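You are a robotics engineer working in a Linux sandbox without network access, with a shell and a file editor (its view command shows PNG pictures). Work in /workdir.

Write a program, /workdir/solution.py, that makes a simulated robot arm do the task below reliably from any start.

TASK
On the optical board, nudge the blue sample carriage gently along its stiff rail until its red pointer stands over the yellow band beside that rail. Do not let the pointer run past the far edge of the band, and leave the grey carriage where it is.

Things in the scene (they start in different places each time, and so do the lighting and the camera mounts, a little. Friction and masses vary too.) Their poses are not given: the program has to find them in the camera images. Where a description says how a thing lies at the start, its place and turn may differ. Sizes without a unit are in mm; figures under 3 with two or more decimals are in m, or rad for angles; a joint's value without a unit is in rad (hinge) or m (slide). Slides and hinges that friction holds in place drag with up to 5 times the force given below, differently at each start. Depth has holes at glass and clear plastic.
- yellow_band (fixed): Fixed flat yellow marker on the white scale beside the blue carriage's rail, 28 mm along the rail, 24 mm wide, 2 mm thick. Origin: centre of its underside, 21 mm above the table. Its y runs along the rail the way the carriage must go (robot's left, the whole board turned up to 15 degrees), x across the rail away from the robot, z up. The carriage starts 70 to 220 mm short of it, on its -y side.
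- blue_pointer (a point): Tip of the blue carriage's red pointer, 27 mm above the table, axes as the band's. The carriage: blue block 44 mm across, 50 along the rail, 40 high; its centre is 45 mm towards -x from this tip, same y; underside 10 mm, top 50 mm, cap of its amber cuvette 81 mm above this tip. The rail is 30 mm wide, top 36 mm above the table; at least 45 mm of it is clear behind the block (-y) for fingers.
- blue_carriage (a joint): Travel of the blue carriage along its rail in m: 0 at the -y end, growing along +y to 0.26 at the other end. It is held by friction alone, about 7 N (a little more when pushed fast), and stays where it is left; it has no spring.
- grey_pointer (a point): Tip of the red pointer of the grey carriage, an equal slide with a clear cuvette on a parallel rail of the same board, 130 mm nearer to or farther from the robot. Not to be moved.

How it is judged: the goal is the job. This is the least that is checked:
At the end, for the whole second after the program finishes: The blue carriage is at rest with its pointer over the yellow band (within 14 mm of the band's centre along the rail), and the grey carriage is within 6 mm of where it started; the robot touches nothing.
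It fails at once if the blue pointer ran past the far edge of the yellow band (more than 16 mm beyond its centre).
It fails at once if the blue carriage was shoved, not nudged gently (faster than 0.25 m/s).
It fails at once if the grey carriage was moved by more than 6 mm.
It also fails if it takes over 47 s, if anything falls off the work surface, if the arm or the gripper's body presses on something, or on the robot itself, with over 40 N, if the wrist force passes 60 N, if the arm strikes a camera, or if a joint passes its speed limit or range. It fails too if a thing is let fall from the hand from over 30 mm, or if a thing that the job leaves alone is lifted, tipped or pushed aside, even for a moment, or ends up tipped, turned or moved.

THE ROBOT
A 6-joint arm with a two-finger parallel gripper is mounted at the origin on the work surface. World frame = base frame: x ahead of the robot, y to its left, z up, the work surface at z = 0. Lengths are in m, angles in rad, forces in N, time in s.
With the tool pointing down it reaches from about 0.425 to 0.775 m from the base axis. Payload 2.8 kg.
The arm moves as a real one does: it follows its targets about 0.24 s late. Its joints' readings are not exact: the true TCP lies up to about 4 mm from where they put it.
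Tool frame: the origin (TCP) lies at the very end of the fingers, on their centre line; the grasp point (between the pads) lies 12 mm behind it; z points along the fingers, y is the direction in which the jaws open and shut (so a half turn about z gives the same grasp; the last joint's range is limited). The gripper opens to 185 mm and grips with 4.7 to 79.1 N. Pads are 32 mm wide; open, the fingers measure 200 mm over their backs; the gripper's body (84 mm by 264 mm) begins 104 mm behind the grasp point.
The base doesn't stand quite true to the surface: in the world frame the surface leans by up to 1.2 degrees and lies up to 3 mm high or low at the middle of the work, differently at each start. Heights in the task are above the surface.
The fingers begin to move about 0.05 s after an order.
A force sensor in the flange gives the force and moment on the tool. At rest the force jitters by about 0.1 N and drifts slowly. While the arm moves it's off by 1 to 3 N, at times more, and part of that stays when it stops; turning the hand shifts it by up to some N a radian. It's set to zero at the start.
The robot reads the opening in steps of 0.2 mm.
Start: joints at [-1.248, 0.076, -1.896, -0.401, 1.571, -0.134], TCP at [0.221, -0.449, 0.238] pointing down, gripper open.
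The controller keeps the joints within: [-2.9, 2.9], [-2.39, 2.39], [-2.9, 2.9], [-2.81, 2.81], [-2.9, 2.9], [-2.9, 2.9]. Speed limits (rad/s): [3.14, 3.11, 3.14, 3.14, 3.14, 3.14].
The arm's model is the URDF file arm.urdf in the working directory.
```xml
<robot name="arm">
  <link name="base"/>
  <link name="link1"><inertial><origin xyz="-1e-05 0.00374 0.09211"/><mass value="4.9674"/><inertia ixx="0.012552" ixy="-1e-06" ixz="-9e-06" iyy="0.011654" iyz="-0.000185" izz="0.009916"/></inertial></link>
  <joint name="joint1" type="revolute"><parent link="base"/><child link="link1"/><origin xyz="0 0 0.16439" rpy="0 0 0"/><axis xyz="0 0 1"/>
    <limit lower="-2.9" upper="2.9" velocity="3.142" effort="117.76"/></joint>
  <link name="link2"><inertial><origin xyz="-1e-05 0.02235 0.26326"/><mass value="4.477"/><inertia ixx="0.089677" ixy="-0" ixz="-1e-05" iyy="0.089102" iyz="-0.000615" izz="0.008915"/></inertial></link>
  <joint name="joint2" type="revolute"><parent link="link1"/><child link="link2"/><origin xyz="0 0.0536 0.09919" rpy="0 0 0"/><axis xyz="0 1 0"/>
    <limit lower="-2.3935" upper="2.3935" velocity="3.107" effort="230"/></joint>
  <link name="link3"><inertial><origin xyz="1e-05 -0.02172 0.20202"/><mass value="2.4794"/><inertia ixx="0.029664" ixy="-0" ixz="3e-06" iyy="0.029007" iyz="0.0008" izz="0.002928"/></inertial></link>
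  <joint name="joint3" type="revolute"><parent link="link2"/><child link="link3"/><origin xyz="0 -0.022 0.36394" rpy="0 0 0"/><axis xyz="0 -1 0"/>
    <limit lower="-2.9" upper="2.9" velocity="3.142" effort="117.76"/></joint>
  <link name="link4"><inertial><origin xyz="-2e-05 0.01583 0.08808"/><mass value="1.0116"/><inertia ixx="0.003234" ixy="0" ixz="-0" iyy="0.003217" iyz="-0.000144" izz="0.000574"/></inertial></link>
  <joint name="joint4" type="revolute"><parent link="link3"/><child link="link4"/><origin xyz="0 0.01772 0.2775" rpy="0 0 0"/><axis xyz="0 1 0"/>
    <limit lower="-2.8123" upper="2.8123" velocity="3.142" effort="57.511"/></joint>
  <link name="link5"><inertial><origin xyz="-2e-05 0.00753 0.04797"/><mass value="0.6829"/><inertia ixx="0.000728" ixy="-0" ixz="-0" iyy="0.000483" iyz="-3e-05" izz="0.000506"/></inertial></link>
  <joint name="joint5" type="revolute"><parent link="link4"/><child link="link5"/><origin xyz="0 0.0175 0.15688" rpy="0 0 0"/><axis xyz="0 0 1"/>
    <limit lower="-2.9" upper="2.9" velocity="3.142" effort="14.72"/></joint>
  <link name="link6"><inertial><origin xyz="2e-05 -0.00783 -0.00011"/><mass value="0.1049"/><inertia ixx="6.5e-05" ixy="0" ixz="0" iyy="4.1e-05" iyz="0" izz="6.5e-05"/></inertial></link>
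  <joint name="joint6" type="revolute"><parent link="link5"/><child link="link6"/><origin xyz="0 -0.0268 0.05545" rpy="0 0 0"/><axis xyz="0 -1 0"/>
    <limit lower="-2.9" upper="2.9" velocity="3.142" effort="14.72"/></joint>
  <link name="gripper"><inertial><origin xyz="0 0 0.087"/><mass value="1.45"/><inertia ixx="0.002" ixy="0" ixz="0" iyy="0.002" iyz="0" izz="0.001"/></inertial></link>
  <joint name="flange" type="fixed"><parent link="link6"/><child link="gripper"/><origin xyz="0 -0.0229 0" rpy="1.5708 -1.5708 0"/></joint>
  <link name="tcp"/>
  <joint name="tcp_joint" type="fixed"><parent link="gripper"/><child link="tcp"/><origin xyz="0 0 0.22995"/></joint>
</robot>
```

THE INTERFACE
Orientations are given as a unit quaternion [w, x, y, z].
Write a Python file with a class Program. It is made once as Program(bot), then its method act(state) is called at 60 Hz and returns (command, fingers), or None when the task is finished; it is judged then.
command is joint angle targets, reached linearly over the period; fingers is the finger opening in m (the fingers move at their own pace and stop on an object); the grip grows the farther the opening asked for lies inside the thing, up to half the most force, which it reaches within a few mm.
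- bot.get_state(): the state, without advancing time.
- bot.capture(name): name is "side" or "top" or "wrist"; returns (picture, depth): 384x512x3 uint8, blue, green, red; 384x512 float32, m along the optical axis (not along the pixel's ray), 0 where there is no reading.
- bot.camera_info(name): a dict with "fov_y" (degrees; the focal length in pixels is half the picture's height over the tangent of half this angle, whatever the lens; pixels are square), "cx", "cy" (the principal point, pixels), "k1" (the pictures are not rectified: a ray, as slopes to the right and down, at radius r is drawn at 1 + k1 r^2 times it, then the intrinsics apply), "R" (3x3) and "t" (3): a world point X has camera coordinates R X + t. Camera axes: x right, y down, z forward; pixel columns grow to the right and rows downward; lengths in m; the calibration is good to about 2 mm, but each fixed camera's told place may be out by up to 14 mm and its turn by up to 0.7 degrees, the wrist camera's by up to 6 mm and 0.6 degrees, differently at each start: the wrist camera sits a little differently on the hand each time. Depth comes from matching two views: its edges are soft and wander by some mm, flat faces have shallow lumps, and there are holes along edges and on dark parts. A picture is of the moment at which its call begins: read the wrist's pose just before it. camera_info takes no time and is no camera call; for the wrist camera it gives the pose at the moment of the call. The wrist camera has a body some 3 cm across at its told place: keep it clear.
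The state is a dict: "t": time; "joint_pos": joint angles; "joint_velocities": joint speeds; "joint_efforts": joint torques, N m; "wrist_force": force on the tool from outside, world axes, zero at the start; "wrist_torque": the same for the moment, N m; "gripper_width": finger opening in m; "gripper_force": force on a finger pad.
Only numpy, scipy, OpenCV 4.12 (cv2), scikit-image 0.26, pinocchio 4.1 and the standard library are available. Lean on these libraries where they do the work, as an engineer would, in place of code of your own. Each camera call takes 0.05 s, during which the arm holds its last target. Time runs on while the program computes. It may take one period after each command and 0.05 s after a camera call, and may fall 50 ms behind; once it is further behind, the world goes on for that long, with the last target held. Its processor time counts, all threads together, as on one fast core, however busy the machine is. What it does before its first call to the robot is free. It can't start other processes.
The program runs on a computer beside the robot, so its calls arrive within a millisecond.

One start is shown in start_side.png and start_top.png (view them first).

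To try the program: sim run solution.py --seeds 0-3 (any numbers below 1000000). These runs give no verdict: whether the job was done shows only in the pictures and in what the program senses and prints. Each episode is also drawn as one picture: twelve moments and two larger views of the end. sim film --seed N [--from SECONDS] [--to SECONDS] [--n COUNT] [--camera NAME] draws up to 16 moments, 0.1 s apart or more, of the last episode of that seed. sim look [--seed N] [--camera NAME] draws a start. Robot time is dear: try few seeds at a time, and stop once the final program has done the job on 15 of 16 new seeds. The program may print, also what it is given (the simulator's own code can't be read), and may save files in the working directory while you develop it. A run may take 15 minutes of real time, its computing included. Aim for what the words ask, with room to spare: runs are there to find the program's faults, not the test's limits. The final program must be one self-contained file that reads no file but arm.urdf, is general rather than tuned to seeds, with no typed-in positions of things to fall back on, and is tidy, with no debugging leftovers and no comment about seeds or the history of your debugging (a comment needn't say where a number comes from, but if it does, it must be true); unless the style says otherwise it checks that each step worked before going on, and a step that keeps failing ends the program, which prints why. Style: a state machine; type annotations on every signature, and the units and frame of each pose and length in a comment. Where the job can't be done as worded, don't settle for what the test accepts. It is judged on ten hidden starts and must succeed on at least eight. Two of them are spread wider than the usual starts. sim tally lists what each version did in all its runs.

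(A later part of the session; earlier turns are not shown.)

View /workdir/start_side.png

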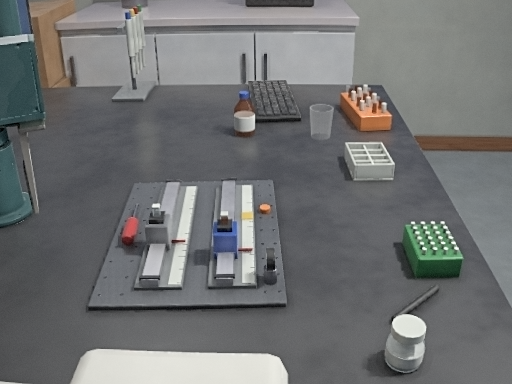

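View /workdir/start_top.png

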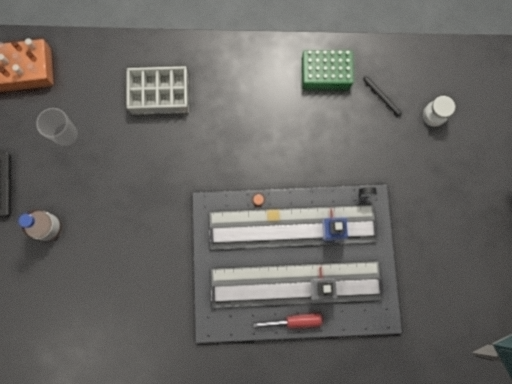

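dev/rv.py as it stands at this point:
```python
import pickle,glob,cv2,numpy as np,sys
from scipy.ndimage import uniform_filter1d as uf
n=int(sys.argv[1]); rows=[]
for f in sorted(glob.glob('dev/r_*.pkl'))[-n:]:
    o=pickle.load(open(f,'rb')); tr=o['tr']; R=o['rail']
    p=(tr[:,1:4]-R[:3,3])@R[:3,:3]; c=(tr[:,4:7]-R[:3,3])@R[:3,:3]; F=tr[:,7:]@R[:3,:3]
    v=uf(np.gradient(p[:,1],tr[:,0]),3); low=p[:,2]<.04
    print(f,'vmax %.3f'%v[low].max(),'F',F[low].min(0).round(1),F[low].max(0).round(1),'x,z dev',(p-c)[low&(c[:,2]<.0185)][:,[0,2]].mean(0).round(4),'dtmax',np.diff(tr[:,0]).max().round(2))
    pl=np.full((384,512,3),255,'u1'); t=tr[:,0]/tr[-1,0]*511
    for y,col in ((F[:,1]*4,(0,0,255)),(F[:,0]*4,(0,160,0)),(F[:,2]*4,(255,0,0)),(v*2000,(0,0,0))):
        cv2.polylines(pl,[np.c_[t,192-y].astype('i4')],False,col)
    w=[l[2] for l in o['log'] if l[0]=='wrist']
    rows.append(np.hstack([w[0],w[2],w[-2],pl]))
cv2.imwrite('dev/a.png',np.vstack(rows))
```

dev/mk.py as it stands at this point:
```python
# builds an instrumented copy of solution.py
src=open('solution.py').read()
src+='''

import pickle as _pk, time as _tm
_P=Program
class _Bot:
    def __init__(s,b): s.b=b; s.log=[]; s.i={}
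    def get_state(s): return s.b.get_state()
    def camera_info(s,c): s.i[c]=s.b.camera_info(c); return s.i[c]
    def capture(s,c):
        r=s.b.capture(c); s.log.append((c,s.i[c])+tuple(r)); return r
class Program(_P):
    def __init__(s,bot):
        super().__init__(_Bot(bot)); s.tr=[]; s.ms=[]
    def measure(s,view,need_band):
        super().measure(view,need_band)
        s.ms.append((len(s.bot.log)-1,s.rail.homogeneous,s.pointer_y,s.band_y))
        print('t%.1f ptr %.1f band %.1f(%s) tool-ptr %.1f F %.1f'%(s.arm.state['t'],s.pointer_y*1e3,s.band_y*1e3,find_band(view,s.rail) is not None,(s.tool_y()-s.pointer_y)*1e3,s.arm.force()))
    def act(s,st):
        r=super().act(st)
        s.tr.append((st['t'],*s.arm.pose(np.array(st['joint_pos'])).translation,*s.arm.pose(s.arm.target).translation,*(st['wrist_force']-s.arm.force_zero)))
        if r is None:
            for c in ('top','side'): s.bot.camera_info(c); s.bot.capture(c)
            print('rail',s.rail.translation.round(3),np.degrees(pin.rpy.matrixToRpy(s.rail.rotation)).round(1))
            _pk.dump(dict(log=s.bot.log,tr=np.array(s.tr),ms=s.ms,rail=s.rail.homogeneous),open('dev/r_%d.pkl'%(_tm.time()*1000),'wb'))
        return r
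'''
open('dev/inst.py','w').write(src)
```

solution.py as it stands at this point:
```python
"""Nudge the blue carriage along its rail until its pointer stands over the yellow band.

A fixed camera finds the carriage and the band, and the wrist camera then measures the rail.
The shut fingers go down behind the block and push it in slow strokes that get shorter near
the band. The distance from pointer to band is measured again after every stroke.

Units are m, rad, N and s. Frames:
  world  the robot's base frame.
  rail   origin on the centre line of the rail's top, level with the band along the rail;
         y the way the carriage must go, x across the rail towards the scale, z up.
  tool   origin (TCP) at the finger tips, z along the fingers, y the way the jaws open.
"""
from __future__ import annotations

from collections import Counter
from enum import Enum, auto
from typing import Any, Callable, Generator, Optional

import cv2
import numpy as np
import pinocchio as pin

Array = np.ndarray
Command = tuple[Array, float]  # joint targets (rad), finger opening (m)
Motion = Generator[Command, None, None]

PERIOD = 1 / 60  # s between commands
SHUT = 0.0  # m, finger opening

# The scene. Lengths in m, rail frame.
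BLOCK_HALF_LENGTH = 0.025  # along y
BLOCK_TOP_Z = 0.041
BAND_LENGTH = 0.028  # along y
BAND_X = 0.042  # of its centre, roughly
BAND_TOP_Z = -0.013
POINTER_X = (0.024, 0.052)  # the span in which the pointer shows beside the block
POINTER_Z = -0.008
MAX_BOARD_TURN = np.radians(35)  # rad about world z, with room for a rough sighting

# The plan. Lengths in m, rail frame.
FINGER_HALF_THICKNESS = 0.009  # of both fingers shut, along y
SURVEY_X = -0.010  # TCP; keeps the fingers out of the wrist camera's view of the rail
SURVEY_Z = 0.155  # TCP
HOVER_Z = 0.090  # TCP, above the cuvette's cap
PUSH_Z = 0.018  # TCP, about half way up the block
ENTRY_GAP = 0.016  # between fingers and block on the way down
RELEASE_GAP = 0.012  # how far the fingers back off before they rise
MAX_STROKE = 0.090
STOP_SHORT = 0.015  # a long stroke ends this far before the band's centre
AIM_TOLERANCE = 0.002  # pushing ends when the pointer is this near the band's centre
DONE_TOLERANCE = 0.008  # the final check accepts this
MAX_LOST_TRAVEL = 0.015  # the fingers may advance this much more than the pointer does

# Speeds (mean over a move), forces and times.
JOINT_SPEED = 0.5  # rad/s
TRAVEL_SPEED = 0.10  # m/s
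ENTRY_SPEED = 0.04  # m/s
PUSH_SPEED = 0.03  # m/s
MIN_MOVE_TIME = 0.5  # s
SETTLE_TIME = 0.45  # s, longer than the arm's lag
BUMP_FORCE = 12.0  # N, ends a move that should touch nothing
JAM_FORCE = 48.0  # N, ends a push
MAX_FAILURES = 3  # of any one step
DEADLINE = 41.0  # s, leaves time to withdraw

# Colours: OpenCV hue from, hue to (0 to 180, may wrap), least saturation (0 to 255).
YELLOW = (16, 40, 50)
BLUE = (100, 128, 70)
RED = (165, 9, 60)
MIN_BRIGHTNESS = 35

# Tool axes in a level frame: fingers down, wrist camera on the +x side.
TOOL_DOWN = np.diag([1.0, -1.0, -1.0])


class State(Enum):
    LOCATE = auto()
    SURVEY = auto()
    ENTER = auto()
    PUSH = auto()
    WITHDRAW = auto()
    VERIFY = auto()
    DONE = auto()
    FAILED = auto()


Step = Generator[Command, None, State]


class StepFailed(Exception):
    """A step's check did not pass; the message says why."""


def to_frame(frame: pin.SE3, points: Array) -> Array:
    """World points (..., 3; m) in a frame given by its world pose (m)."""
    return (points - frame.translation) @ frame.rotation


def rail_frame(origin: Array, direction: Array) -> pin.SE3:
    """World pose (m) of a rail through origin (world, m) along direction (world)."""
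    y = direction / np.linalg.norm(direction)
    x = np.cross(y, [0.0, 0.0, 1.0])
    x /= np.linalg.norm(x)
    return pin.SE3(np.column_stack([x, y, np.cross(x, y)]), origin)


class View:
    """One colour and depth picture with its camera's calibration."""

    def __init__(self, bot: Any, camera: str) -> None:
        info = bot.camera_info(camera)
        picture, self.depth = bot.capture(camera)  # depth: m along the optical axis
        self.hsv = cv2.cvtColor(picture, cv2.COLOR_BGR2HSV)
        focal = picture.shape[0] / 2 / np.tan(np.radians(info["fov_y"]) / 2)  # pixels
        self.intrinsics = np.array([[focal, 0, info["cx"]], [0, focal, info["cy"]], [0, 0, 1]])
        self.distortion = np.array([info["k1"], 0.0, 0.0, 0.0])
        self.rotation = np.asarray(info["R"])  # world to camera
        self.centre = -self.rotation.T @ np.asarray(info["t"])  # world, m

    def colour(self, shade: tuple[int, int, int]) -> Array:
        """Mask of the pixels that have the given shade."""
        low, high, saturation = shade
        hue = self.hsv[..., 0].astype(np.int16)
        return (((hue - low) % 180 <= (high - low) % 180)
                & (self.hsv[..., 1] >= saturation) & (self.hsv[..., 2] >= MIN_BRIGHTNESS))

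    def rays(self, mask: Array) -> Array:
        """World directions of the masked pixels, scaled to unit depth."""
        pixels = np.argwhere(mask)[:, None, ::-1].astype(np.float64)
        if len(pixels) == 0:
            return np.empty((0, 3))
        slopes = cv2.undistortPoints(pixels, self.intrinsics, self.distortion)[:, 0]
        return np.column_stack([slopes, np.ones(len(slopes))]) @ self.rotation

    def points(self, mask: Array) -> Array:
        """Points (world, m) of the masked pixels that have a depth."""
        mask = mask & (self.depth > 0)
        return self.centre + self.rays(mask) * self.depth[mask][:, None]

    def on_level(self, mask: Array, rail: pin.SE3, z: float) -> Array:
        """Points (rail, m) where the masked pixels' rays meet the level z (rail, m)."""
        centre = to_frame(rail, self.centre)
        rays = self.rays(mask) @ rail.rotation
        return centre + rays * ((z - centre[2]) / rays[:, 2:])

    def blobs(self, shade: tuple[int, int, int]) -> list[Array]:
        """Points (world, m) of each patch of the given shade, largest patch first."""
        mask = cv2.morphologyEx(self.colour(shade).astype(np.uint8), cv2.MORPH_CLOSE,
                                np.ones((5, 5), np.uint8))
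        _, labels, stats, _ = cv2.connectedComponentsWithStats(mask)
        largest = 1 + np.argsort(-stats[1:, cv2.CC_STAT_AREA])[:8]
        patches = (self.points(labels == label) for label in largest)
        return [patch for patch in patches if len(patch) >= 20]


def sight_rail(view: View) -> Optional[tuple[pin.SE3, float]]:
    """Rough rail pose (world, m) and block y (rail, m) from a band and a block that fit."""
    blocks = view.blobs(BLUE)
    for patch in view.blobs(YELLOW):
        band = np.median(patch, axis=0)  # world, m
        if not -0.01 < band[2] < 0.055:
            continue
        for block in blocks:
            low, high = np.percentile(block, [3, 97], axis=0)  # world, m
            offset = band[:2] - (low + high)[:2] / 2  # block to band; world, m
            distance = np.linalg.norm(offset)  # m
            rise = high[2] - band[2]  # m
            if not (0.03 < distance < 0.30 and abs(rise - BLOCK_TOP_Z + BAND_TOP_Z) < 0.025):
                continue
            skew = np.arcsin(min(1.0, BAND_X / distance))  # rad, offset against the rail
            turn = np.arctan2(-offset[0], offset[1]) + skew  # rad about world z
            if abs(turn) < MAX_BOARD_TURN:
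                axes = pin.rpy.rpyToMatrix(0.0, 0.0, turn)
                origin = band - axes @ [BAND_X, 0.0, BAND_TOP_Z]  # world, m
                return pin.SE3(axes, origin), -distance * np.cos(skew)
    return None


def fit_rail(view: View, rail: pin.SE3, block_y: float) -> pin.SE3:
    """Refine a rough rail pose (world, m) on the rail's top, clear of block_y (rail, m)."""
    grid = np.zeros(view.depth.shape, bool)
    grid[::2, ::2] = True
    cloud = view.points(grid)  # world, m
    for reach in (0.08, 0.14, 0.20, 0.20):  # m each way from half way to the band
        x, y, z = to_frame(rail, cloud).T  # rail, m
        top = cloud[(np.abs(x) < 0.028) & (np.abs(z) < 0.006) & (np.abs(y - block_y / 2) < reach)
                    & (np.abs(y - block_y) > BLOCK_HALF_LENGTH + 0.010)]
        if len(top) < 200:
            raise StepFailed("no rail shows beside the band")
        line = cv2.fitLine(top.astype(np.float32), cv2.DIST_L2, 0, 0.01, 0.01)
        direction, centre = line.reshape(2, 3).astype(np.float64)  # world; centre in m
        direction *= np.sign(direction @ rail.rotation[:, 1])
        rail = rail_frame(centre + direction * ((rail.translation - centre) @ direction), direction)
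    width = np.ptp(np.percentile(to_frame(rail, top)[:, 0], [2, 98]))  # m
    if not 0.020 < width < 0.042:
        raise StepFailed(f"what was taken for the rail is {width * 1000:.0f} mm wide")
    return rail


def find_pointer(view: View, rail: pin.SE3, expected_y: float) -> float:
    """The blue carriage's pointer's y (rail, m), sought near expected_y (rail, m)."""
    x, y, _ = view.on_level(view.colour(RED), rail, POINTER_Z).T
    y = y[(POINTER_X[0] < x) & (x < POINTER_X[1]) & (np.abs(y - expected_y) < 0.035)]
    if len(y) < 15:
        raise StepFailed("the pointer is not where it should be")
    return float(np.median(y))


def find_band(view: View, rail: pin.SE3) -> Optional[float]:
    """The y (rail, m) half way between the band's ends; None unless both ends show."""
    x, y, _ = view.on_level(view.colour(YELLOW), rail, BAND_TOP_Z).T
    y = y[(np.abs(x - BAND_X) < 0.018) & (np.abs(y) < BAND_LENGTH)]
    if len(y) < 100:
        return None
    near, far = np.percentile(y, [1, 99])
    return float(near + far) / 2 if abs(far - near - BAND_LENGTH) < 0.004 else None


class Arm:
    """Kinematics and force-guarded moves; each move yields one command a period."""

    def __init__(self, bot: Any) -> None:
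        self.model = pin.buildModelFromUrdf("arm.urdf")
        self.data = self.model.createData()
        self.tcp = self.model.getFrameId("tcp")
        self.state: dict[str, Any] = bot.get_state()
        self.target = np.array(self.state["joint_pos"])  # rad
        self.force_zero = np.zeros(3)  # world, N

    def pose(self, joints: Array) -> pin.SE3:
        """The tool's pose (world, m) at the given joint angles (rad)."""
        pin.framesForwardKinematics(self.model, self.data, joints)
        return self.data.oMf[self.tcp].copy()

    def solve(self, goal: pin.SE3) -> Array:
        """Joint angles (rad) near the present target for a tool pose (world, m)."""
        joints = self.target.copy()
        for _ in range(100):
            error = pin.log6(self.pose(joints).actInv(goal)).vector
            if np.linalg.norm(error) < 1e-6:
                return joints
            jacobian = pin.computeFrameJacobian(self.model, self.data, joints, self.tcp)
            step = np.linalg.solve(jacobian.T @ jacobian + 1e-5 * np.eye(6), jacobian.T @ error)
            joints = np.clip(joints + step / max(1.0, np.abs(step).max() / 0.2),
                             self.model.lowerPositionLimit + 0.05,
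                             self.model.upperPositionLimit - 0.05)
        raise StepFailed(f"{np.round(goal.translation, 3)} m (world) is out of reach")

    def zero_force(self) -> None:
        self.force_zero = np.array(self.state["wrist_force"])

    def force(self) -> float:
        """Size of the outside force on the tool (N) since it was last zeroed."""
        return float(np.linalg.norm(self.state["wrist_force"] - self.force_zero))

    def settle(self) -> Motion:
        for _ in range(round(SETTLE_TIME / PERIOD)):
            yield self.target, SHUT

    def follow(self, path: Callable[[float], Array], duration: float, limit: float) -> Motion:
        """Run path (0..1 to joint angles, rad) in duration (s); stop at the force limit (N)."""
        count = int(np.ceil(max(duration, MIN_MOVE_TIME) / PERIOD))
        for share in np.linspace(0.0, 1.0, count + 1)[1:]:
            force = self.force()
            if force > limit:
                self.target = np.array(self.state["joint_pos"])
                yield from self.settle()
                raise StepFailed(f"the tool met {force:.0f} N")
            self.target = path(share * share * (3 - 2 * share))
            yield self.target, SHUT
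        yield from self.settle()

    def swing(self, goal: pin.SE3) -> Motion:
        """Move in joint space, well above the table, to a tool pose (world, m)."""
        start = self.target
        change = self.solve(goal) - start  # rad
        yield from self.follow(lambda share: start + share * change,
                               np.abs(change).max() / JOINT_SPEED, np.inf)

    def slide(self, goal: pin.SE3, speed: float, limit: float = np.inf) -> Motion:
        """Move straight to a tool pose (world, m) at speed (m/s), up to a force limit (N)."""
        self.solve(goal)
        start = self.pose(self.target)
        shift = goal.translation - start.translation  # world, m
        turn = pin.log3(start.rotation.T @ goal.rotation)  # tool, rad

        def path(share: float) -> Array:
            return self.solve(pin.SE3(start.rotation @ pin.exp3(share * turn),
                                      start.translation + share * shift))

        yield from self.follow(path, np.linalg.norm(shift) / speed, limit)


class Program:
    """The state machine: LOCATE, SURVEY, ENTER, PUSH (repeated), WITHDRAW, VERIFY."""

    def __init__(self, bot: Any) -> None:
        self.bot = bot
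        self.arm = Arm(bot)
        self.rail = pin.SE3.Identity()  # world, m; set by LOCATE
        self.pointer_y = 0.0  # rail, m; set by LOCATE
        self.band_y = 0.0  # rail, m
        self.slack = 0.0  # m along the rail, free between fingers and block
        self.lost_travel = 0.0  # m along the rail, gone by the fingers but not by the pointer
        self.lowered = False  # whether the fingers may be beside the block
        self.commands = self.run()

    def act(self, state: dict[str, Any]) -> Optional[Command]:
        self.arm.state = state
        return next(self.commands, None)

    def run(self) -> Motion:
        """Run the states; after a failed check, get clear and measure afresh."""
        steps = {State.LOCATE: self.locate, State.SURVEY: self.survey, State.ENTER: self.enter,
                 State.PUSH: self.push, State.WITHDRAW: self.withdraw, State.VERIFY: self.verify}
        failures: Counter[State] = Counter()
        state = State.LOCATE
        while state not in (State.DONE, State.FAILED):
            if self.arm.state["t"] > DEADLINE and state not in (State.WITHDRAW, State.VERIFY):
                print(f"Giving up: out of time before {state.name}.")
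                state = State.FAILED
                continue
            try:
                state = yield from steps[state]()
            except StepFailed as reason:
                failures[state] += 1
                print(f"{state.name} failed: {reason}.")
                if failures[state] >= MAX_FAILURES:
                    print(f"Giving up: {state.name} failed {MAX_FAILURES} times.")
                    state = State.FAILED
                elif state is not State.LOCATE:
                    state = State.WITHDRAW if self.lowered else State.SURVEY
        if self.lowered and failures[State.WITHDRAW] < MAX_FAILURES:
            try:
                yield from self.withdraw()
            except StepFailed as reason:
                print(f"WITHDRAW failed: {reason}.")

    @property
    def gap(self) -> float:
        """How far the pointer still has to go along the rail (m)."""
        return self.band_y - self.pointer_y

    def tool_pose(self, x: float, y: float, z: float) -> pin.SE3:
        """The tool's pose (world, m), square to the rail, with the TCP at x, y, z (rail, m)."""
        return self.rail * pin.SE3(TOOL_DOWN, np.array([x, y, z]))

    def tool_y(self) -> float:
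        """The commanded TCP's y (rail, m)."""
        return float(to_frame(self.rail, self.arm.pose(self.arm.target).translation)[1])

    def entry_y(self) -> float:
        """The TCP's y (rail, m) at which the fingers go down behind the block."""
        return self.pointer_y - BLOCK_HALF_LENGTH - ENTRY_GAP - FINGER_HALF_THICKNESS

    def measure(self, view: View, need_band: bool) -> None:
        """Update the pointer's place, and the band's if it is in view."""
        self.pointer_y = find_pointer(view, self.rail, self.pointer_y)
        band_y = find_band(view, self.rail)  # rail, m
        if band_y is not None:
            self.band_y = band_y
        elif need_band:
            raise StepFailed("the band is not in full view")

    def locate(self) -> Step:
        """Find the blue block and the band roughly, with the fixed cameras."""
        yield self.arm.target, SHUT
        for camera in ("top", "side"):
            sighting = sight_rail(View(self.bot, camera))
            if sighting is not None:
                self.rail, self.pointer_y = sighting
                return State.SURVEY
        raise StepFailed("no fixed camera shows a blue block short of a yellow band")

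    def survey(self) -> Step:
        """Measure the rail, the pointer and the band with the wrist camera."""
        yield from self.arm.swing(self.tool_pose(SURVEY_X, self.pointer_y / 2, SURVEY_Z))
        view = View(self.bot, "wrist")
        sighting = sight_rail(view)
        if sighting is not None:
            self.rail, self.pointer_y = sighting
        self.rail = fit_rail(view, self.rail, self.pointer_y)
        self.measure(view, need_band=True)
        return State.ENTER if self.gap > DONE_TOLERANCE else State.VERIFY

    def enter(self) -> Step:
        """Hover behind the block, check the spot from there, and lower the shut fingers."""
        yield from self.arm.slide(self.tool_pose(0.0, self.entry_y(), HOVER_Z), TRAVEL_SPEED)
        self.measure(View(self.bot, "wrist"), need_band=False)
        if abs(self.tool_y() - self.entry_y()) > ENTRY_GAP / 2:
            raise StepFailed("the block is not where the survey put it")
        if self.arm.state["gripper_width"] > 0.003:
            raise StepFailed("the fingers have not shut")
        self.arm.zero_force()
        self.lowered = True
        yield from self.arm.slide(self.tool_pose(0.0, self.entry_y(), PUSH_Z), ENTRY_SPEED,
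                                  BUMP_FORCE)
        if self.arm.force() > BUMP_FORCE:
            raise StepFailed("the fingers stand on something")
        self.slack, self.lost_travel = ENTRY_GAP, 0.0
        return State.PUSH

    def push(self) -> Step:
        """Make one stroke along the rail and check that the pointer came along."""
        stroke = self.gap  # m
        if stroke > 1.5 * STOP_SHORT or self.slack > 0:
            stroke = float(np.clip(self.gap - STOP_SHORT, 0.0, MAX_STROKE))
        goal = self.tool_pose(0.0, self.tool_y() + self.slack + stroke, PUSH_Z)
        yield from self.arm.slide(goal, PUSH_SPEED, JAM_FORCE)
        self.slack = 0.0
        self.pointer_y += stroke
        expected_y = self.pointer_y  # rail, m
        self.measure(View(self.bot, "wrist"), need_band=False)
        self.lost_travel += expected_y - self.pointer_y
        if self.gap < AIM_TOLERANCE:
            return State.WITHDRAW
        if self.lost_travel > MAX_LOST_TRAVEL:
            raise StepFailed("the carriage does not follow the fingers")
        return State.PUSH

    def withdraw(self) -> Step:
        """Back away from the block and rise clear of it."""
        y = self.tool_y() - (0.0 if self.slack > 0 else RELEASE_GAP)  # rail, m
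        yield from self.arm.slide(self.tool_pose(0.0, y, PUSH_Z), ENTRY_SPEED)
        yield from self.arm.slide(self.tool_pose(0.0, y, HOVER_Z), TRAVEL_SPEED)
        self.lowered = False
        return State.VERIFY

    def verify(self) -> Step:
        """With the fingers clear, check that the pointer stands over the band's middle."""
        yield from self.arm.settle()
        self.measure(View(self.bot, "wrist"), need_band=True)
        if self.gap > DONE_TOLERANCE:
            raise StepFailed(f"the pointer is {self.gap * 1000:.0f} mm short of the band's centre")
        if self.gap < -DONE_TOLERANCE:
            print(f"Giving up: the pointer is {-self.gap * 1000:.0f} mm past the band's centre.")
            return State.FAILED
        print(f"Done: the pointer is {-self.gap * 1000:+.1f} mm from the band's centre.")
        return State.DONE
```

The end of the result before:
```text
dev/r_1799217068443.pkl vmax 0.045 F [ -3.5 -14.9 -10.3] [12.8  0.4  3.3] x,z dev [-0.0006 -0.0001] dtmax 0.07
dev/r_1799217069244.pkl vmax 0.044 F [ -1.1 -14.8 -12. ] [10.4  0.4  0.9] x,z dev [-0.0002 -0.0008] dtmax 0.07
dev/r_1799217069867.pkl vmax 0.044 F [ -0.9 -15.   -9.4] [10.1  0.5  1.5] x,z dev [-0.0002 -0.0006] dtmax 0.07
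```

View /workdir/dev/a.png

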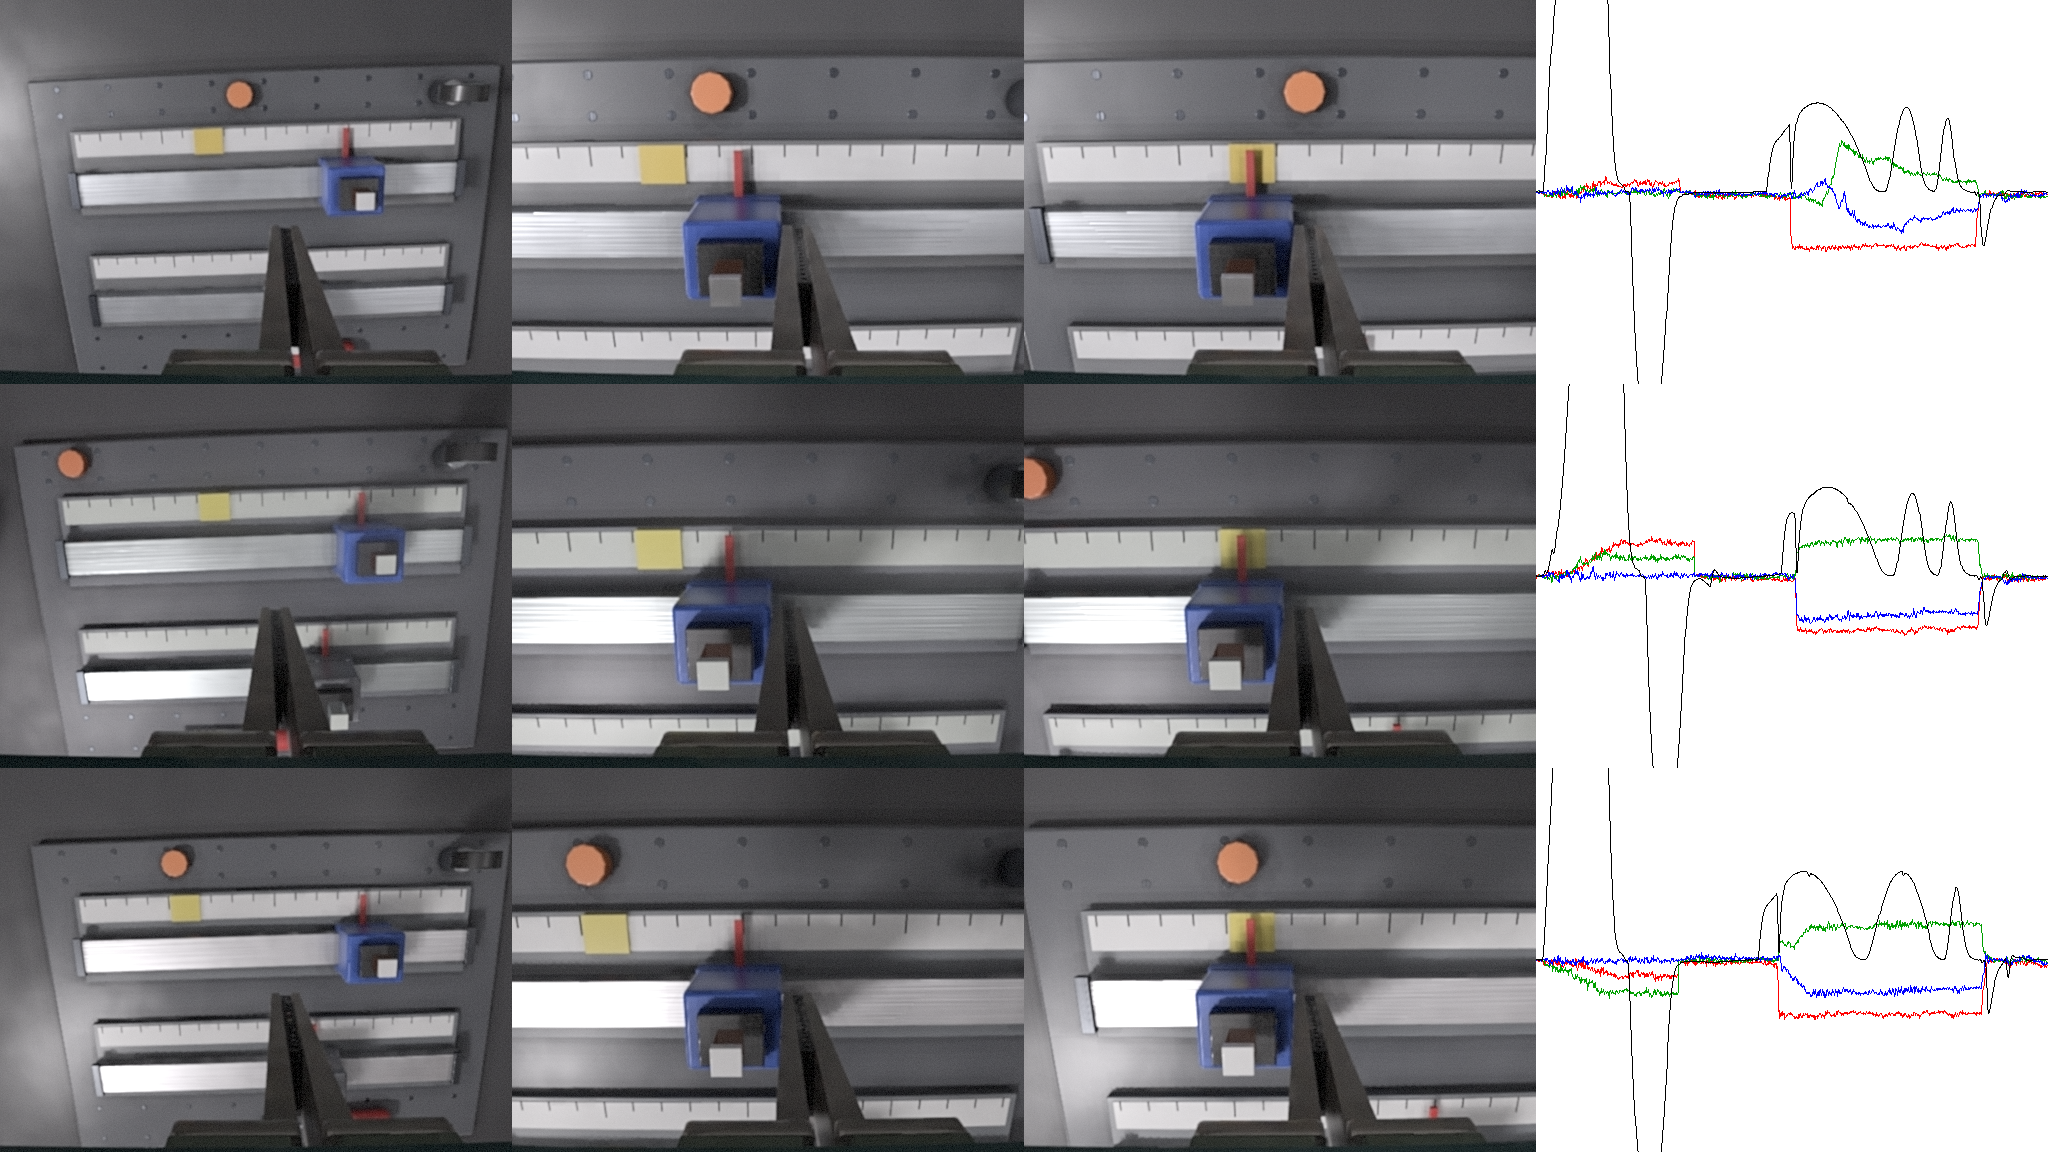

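```bash
cd /workdir; python3 - <<'E'
import pickle,glob,numpy as np,pinocchio as pin,solution as S
class B:
    def __init__(s,l): s.l=l
    def camera_info(s,c): return s.l[1]
    def capture(s,c): return s.l[2:]
for f in sorted(glob.glob('dev/r_*.pkl')):
    o=pickle.load(open(f,'rb')); rail=pin.SE3(o['rail'])
    for k in (1,3):
        v=S.View(B(o['log'][k]),'')
        y=S.to_frame(rail,v.points(v.colour(S.YELLOW))); r=S.to_frame(rail,v.points(v.colour(S.RED))); r=r[(r[:,0]>0)&(r[:,0]<.056)]
        print(len(y),np.percentile(y,[1,50,99],axis=0).T.round(4).tolist(),len(r),np.percentile(r,[1,50,99],axis=0).T.round(4).tolist())
E
python3 - <<'E'
s=open('/workdir/solution.py').read()
def rep(a,b):
    global s
    assert s.count(a)==1,a
    s=s.replace(a,b)
rep('SHUT = 0.0  # m, finger opening','SHUT = 0.002  # m, finger opening: shut, with the pads just apart')
rep('FINGER_HALF_THICKNESS = 0.009','FINGER_HALF_THICKNESS = 0.008')
rep('MAX_LOST_TRAVEL = 0.015  # the fingers may advance this much more than the pointer does',
    'MAX_LOST_TRAVEL = 0.020  # the fingers may advance this much more than the pointer does\nMAX_GIVE = 0.006  # how far the fingers may give way in x and in z while they push')
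rep('JAM_FORCE = 48.0  # N, ends a push','JAM_FORCE = 50.0  # N, ends a push\nGIVE_RATE = 1.2e-4  # m/s per N of force across the rail')
rep('> 0.003:','> SHUT + 0.003:')
rep('''    def force(self) -> float:
        """Size of the outside force on the tool (N) since it was last zeroed."""
        return float(np.linalg.norm(self.state["wrist_force"] - self.force_zero))
''','''    def force(self) -> Array:
        """The outside force on the tool (world, N) since it was last zeroed."""
        return self.state["wrist_force"] - self.force_zero
''')
rep('force = self.force()\n','force = np.linalg.norm(self.force())  # N\n')
rep('if self.arm.force() > BUMP','if np.linalg.norm(self.arm.force()) > BUMP')
rep('''    def tool_y(self) -> float:
        """The commanded TCP's y (rail, m)."""
        return float(to_frame(self.rail, self.arm.pose(self.arm.target).translation)[1])
''','''    def tool_position(self) -> Array:
        """The commanded TCP (rail, m)."""
        return to_frame(self.rail, self.arm.pose(self.arm.target).translation)
''')
rep('abs(self.tool_y() - self.entry_y())','abs(self.tool_position()[1] - self.entry_y())')
rep('''        sighting = sight_rail(view)
        if sighting is not None:
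            self.rail, self.pointer_y = sighting
        self.rail = fit_rail(view, self.rail, self.pointer_y)
        self.measure(view, need_band=True)
''','''        sighting = None if self.surveyed else sight_rail(view)
        if sighting is not None:
            self.rail, self.pointer_y = sighting
        self.rail = fit_rail(view, self.rail, self.pointer_y)
        self.measure(view, need_band=True)
        self.surveyed = True
''')
rep('''        self.lowered = False  # whether''','''        self.surveyed = False  # whether the wrist camera has measured the rail
        self.lowered = False  # whether''')
rep('''        self.lowered = True
''','''        self.lowered, self.slack, self.lost_travel = True, ENTRY_GAP, 0.0
''')
rep('''        self.slack, self.lost_travel = ENTRY_GAP, 0.0
''','')
rep('''    def push(self) -> Step:''','''    def advance(self, distance: float) -> Motion:
        """Go a distance (m) along the rail, giving way to forces across it."""
        position = self.tool_position()  # rail, m
        start_y = position[1]  # rail, m

        def path(share: float) -> Array:
            give = GIVE_RATE * PERIOD * (self.arm.force() @ self.rail.rotation)  # rail, m
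            position[0] = np.clip(position[0] + give[0], -MAX_GIVE, MAX_GIVE)
            position[1] = start_y + share * distance
            position[2] = np.clip(position[2] + give[2], PUSH_Z - MAX_GIVE, PUSH_Z + MAX_GIVE)
            return self.arm.solve(self.tool_pose(*position))

        yield from self.arm.follow(path, distance / PUSH_SPEED, JAM_FORCE)

    def push(self) -> Step:''')
rep('''        goal = self.tool_pose(0.0, self.tool_y() + self.slack + stroke, PUSH_Z)
        yield from self.arm.slide(goal, PUSH_SPEED, JAM_FORCE)
        self.slack = 0.0
''','''        slack, self.slack = self.slack, 0.0
        yield from self.advance(slack + stroke)
''')
rep('''        y = self.tool_y() - (0.0 if self.slack > 0 else RELEASE_GAP)  # rail, m
        yield from self.arm.slide(self.tool_pose(0.0, y, PUSH_Z), ENTRY_SPEED)
        yield from self.arm.slide(self.tool_pose(0.0, y, HOVER_Z), TRAVEL_SPEED)
''','''        x, y, z = self.tool_position()  # rail, m
        if self.slack == 0:
            self.pointer_y = y + FINGER_HALF_THICKNESS + BLOCK_HALF_LENGTH
            y -= RELEASE_GAP
            yield from self.arm.slide(self.tool_pose(x, y, z), ENTRY_SPEED)
        yield from self.arm.slide(self.tool_pose(x, y, HOVER_Z), TRAVEL_SPEED)
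''')
open('/workdir/solution.py','w').write(s)
E
sed -i 's/s.tool_y()/s.tool_position()[1]/; s/s.arm.force()))/np.linalg.norm(s.arm.force())))/' dev/mk.py
```

```text
819 [[0.0263, 0.04, 0.0527], [-0.014, -0.0001, 0.0138], [-0.0171, -0.013, -0.011]] 265 [[0.0046, 0.0304, 0.048], [-0.137, -0.1302, -0.0571], [-0.0161, -0.0082, 0.2789]]
1891 [[0.0259, 0.0391, 0.0511], [-0.0133, 0.0004, 0.0145], [-0.0163, -0.0133, -0.0117]] 479 [[0.014, 0.0326, 0.0473], [-0.0495, -0.0465, -0.0421], [-0.0163, -0.0081, 0.0505]]
917 [[0.0267, 0.0408, 0.0537], [-0.0135, 0.0002, 0.014], [-0.022, -0.0137, -0.0116]] 228 [[0.0003, 0.0327, 0.0482], [-0.1379, -0.1325, -0.0455], [-0.0157, -0.0086, 0.2698]]
1912 [[0.0259, 0.0396, 0.0516], [-0.0141, -0.0002, 0.0138], [-0.0171, -0.0139, -0.0122]] 440 [[0.021, 0.0335, 0.0477], [-0.0467, -0.044, -0.0396], [-0.0161, -0.0087, -0.0068]]
864 [[0.0264, 0.0407, 0.0537], [-0.0142, -0.0003, 0.0136], [-0.0177, -0.0132, -0.0112]] 292 [[0.0036, 0.0286, 0.0477], [-0.1741, -0.1665, -0.0906], [-0.0163, -0.008, 0.275]]
1911 [[0.0266, 0.0402, 0.052], [-0.0156, -0.002, 0.0131], [-0.0161, -0.0128, -0.0111]] 476 [[0.0205, 0.0337, 0.0477], [-0.087, -0.0841, -0.0798], [-0.0146, -0.0078, -0.0059]]
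```

```bash
cd /workdir; sed -i 's/^BAND_X = 0.042/BAND_X = 0.040/' solution.py; python3 dev/mk.py; sim run dev/inst.py --seeds 11-14; python3 dev/rv.py 4
```

View /workdir/dev/a.png

```text
seed 11: ran (16.7 s)
  peaks (forces smoothed over 0.04 s; joint_speed as a share of its limit): {'wrist_N': 17.53, 'joint_speed': 0.23}
  printed:
    t2.5 ptr -113.0 band -0.6(True) tool-ptr 51.4 F 2.6
    t4.3 ptr -113.5 band -1.3(True) tool-ptr -48.4 F 2.7
    t10.6 ptr -27.7 band 0.1(True) tool-ptr -28.8 F 12.6
    t11.6 ptr -15.2 band 1.0(True) tool-ptr -28.5 F 13.1
    t12.6 ptr 1.2 band 0.5(True) tool-ptr -28.7 F 12.8
    t15.2 ptr 0.7 band -0.0(True) tool-ptr -40.2 F 0.4
    Done: the pointer is +0.8 mm from the band's centre.
    rail [0.521 0.005 0.03 ] [ -0.9   0.  -12.8]
seed 12: ran (17.38 s)
  peaks (forces smoothed over 0.04 s; joint_speed as a share of its limit): {'wrist_N': 15.96, 'joint_speed': 0.24}
  printed:
    t3.2 ptr -117.7 band -0.5(True) tool-ptr 63.2 F 2.4
    t5.0 ptr -118.6 band -1.2(True) tool-ptr -48.1 F 1.3
    t11.2 ptr -30.9 band -1.2(True) tool-ptr -30.7 F 13.5
    t12.2 ptr -16.5 band -0.4(True) tool-ptr -30.4 F 13.2
    t13.3 ptr -0.2 band -0.9(True) tool-ptr -30.6 F 11.7
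    t15.9 ptr 0.1 band -0.6(True) tool-ptr -42.9 F 1.0
    Done: the pointer is +0.8 mm from the band's centre.
    rail [0.64  0.162 0.04 ] [-0.2  0.  -8.6]
seed 13: ran (21.22 s)
  peaks (forces smoothed over 0.04 s; joint_speed as a share of its limit): {'wrist_N': 15.62, 'joint_speed': 0.24}
  printed:
    t3.1 ptr -196.1 band -0.2(True) tool-ptr 109.5 F 4.3
    t5.3 ptr -197.5 band -0.2(False) tool-ptr -47.6 F 3.6
    t11.6 ptr -114.3 band -0.8(True) tool-ptr -26.2 F 12.8
    t15.1 ptr -24.5 band 0.6(True) tool-ptr -26.0 F 13.2
    t16.1 ptr -14.6 band 1.4(True) tool-ptr -25.8 F 13.3
    t17.2 ptr 1.7 band 1.0(True) tool-ptr -26.1 F 12.9
    t19.8 ptr 1.2 band 0.6(True) tool-ptr -37.6 F 1.1
    Done: the pointer is +0.6 mm from the band's centre.
    rail [0.65  0.169 0.039] [-0.2  0.  -6.2]
seed 14: ran (17.52 s)
  peaks (forces smoothed over 0.04 s; joint_speed as a share of its limit): {'wrist_N': 16.3, 'joint_speed': 0.23}
  printed:
    t2.7 ptr -130.4 band -0.4(True) tool-ptr 74.7 F 1.1
    t4.7 ptr -131.1 band -1.1(True) tool-ptr -48.3 F 1.1
    t10.9 ptr -43.9 band -0.9(True) tool-ptr -30.2 F 12.4
    t12.4 ptr -16.0 band 0.1(True) tool-ptr -30.1 F 12.5
    t13.4 ptr 0.1 band -0.7(True) tool-ptr -30.1 F 12.6
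    t16.1 ptr 0.4 band -0.5(True) tool-ptr -42.4 F 0.6
    Done: the pointer is +0.9 mm from the band's centre.
    rail [0.436 0.06  0.035] [-0.4  0.  11. ]
seed 11 drawn, picture: /workdir/pics/film_11_11.png
seed 12 drawn, picture: /workdir/pics/film_11_12.png
seed 13 drawn, picture: /workdir/pics/film_11_13.png
seed 14 drawn, picture: /workdir/pics/film_11_14.png
4 run
dev/r_1799217174395.pkl vmax 0.045 F [ -1.5 -14.2  -7.2] [12.7  1.   5.7] x,z dev [-0.0003  0.0005] dtmax 0.07
dev/r_1799217174400.pkl vmax 0.044 F [ -1.2 -14.2 -10.1] [5.7 0.6 0.8] x,z dev [-0.0001  0.0006] dtmax 0.07
dev/r_1799217174584.pkl vmax 0.045 F [ -7.8 -14.   -3.3] [1.8 0.7 6.4] x,z dev [ 0.0004 -0.0004] dtmax 0.07
dev/r_1799217178254.pkl vmax 0.045 F [ -2.2 -14.3  -2.7] [9.6 0.7 7.3] x,z dev [-0.0002  0.0003] dtmax 0.07
```

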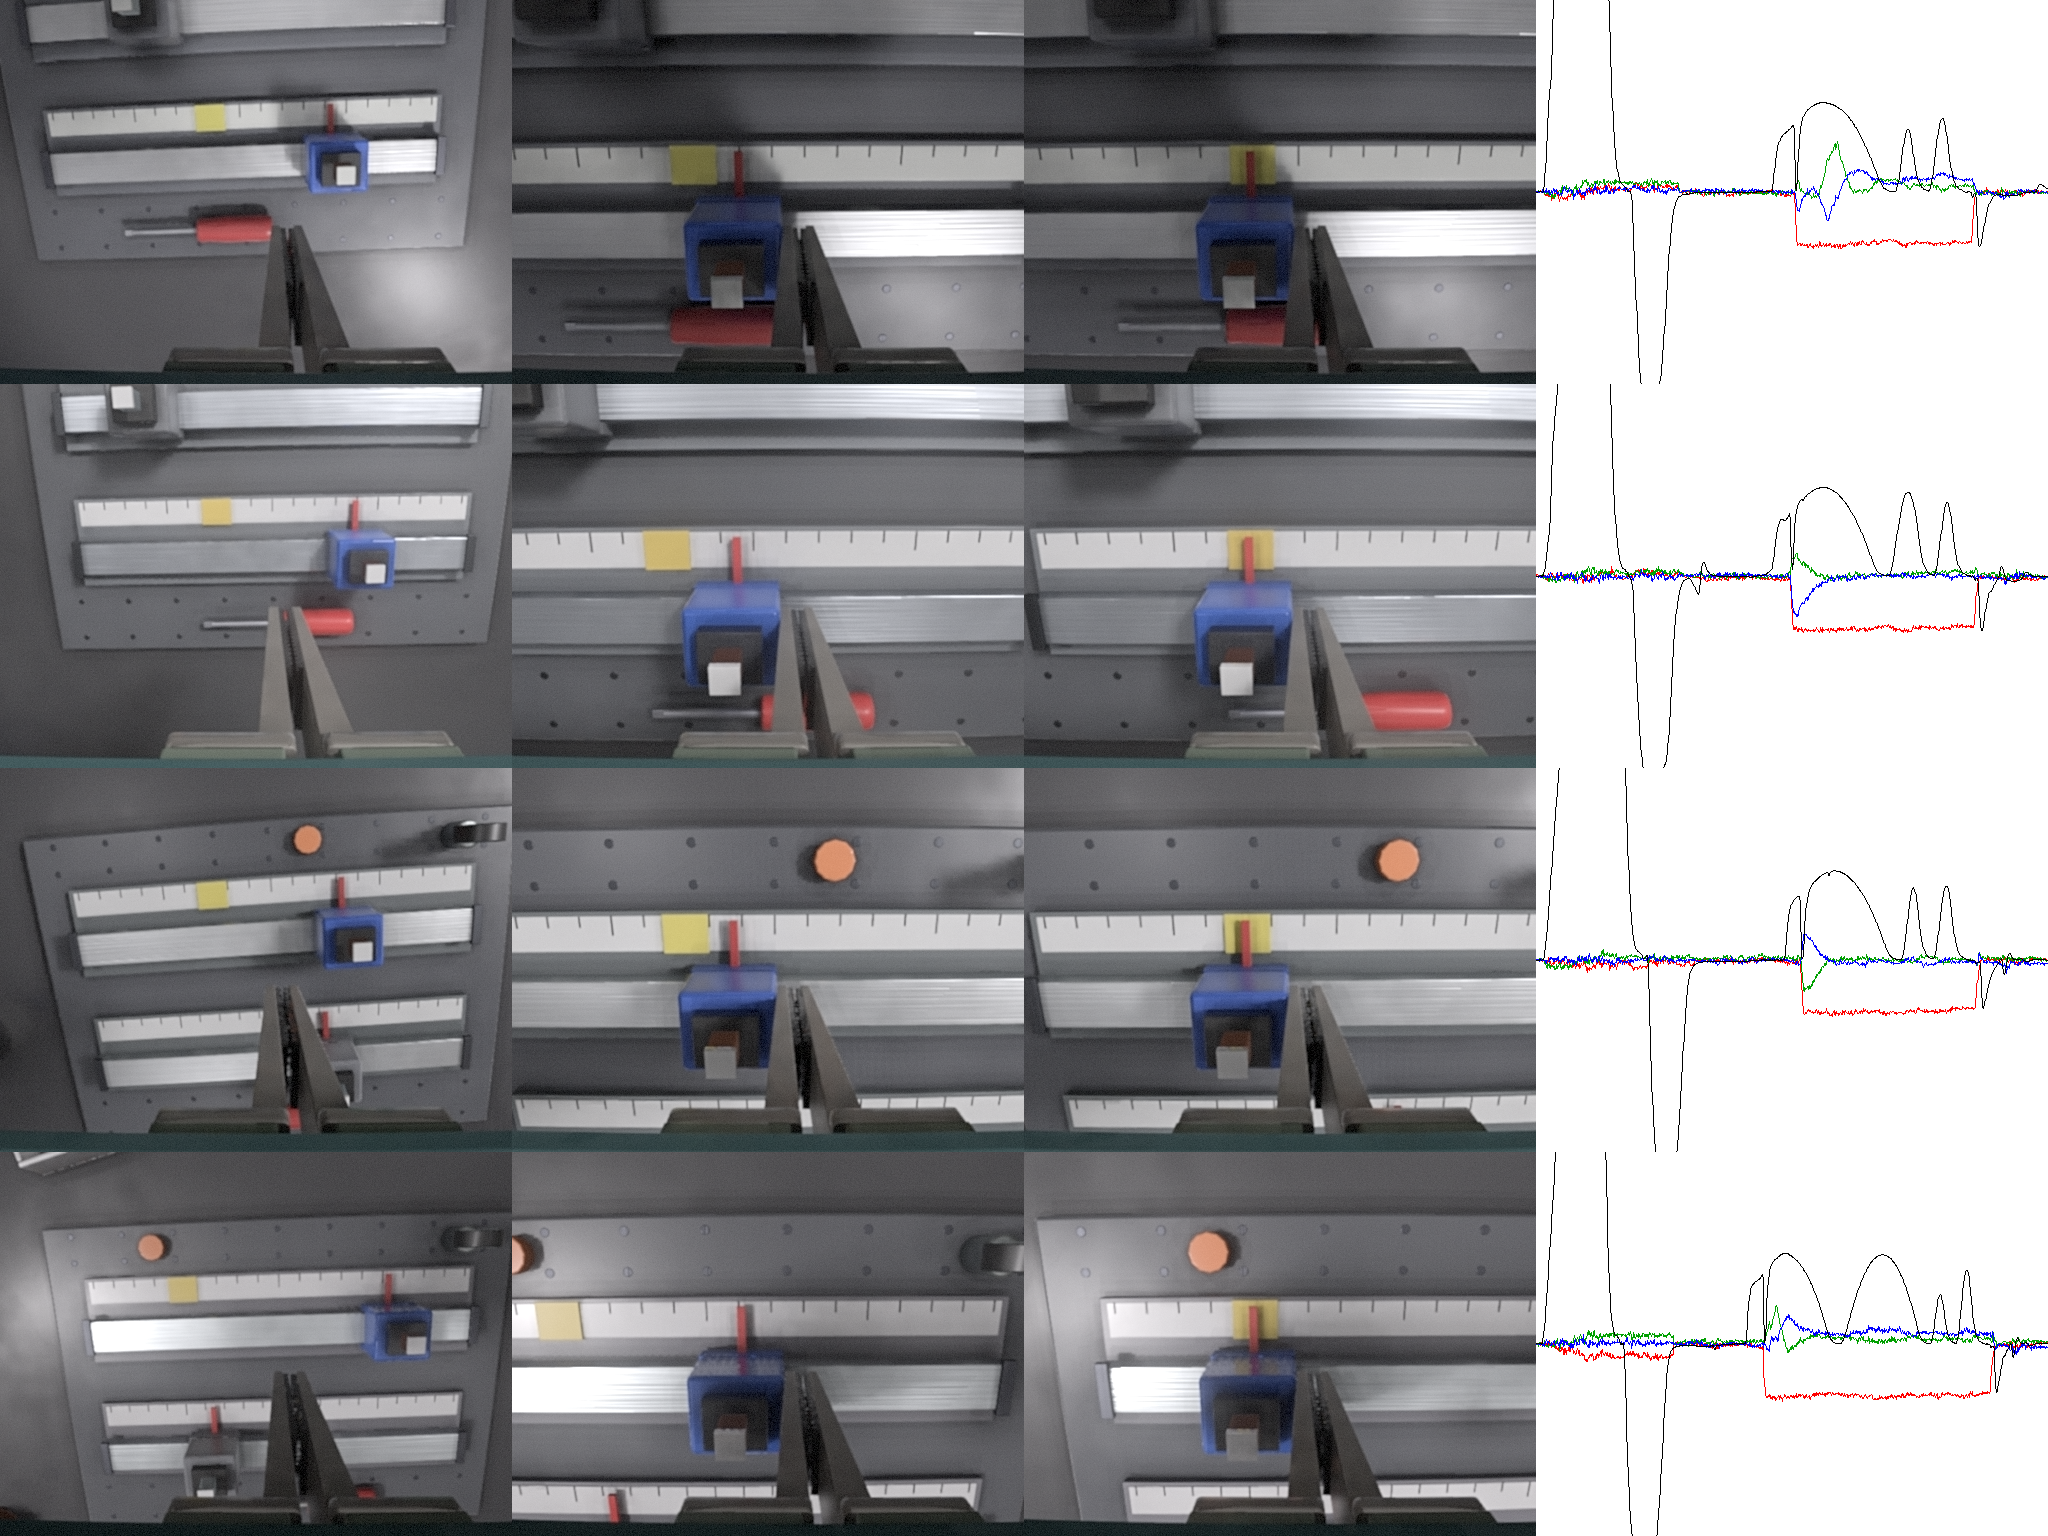

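```bash
cd /workdir; cat > dev/mg.py <<'E'
import pickle,glob,numpy as np,pinocchio as pin,sys
sys.path.insert(0,'.')
import solution as S
class B:
    def __init__(s,l): s.l=l
    def camera_info(s,c): return s.l[1]
    def capture(s,c): return s.l[2:]
for f in sorted(glob.glob('dev/r_*.pkl')):
    o=pickle.load(open(f,'rb')); out=[]
    for k,R,py,by in o['ms']:
        v=S.View(B(o['log'][k]),''); rail=pin.SE3(R); al=np.ones((384,512),bool)
        x,y,_=v.on_level(al,rail,-.013).T; h=v.hsv.reshape(-1,3)
        b=(abs(x-.04)<.008)&(abs(y-by)<.011)&(abs(y-py)>.006); w=(abs(x-.04)<.009)&(abs(y-by)>.02)&(abs(y-by)<.05)&(abs(y-py)>.01)
        x,y,_=v.on_level(al,rail,-.008).T; p=(abs(x-.036)<.007)&(abs(y-py)<.0012)
        if b.sum()>50: out.append([*np.median(h[b],0),np.percentile(h[w][:,1],99),(np.median((h[p][:,0].astype(int)+90)%180)-90),*np.median(h[p][:,1:],0)])
    out=np.array(out); s=S.sight_rail(S.View(B(o['log'][0]),''))
    print('band HSV, white S99, ptr HSV',out.min(0).astype(int),out.max(0).astype(int),'top err',(s[0].translation-o['rail'][:3,3]).round(3),np.degrees(pin.log3(s[0].rotation.T@o['rail'][:3,:3])[2]).round(1))
for f in sorted(glob.glob('dev/q_*.pkl')):
    o=pickle.load(open(f,'rb'))
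    for c in ('top','side'):
        s=S.sight_rail(S.View(B((c,)+o['start'][c]),'')); print(c,s and (s[0].translation.round(3),np.degrees(pin.log3(s[0].rotation)[2]).round(1),round(s[1],3)))
E
python3 dev/mg.py
```

```text
band HSV, white S99, ptr HSV [ 22  89 182   5  -1 117 143] [ 23 113 220   5   2 130 172] top err [0.017 0.003 0.005] 2.7
band HSV, white S99, ptr HSV [ 25  93 122   5  -1  95  94] [ 26 102 200   6   3 133 110] top err [-0.005  0.014 -0.009] 2.6
band HSV, white S99, ptr HSV [ 25  89 148   4  -1 118  96] [ 25 111 204   7   2 146 123] top err [ 0.014 -0.002 -0.001] 2.1
band HSV, white S99, ptr HSV [ 27 103  99   3  -1 110  77] [ 28 115 201   7   3 146  99] top err [-0.009 -0.001  0.003] 2.2
band HSV, white S99, ptr HSV [ 22 105 196   4  -1 108 187] [ 23 113 216   5   2 131 193] top err [-0.001  0.01   0.003] 0.9
band HSV, white S99, ptr HSV [ 25 106 186   3  -1 117 145] [ 26 109 210   4   2 139 173] top err [ 0.001  0.005 -0.006] 3.9
band HSV, white S99, ptr HSV [ 22  62 175   4  -1 113 126] [ 23 106 221   8   1 122 174] top err [0.012 0.012 0.006] 1.9
top (array([0.598, 0.201, 0.029]), np.float64(11.1), np.float64(-0.136))
side None
top (array([0.592, 0.022, 0.04 ]), np.float64(-14.5), np.float64(-0.135))
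side (array([0.588, 0.028, 0.034]), np.float64(-12.2), np.float64(-0.147))
top (array([0.55 , 0.116, 0.041]), np.float64(-15.0), np.float64(-0.17))
side (array([0.538, 0.109, 0.041]), np.float64(-14.3), np.float64(-0.174))
```

```bash
cd /workdir; python3 - <<'E'
s=open('/workdir/solution.py').read()
def rep(a,b):
    global s
    assert s.count(a)==1,a
    s=s.replace(a,b)
rep('YELLOW = (16, 40, 50)','YELLOW = (16, 40, 35)')
rep('MIN_BRIGHTNESS = 35','MIN_BRIGHTNESS = 30')
rep('SURVEY_Z = 0.155  # TCP\n','SURVEY_Z = 0.155  # TCP\nSURVEY_SHIFTS = (0.0, 0.04, -0.04)  # along y; each new survey looks from another spot\n')
rep('from typing','from itertools import cycle\nfrom typing')
rep('''        self.surveyed = False  #''','''        self.survey_shifts = cycle(SURVEY_SHIFTS)
        self.surveyed = False  #''')
rep('''        yield from self.arm.swing(self.tool_pose(SURVEY_X, self.pointer_y / 2, SURVEY_Z))
''','''        y = self.pointer_y / 2 + next(self.survey_shifts)  # rail, m
        yield from self.arm.swing(self.tool_pose(SURVEY_X, y, SURVEY_Z))
''')
open('/workdir/solution.py','w').write(s)
E
python3 dev/mg.py | tail -13 | cut -c 70-; python3 dev/mk.py
# fault injection: a false jam in mid-stroke and one failed survey
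cp dev/inst.py dev/fault.py; cat >> dev/fault.py <<'E'
_P2=Program; _fit=fit_rail; _n=[0]
def fit_rail(*a):
    _n[0]+=1
    if _n[0]==1: raise StepFailed('injected')
    return _fit(*a)
class Program(_P2):
    def act(s,st):
        if 11.0<st['t']<11.1: st=dict(st,wrist_force=st['wrist_force']+[0,-60,0])
        return super().act(st)
E
sim run dev/fault.py --seeds 18-18
```

```text
20   5   2 130 172] top err [0.017 0.003 0.005] 2.5
00   6   3 133 110] top err [-0.006  0.014 -0.009] 2.5
04   7   2 146 123] top err [ 0.014 -0.002 -0.001] 2.0
01   7   3 146  99] top err [-0.009 -0.001  0.003] 2.1
16   5   2 131 193] top err [-0.001  0.01   0.003] 1.0
10   4   2 139 173] top err [ 0.     0.005 -0.007] 3.8
21   8   1 122 174] top err [0.012 0.012 0.006] 1.9
6))
8))
35))
147))
69))
175))
seed 18: ran (29.17 s)
  peaks (forces smoothed over 0.04 s; joint_speed as a share of its limit): {'wrist_N': 16.77, 'joint_speed': 0.23}
  printed:
    SURVEY failed: injected.
    t3.8 ptr -183.7 band -1.9(True) tool-ptr 132.1 F 4.4
    t6.2 ptr -184.4 band -1.9(False) tool-ptr -48.3 F 3.4
    PUSH failed: the tool met 76 N.
    t14.1 ptr -125.1 band -2.3(True) tool-ptr -49.3 F 0.8
    VERIFY failed: the pointer is 123 mm short of the band's centre.
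    t15.1 ptr -124.8 band -2.2(True) tool-ptr 22.3 F 1.1
    t16.5 ptr -125.3 band -2.4(True) tool-ptr -48.5 F 0.3
    t22.8 ptr -38.5 band -2.1(True) tool-ptr -29.8 F 12.6
    t24.1 ptr -17.4 band -1.2(True) tool-ptr -29.4 F 13.0
    t25.1 ptr -1.2 band -2.2(True) tool-ptr -29.5 F 12.5
    t27.7 ptr -1.1 band -2.1(True) tool-ptr -41.5 F 0.7
    Done: the pointer is +1.0 mm from the band's centre.
    rail [0.55  0.082 0.04 ] [  0.4   0.  -11.5]
seed 18 drawn, picture: /workdir/pics/film_12_18.png
1 run
```

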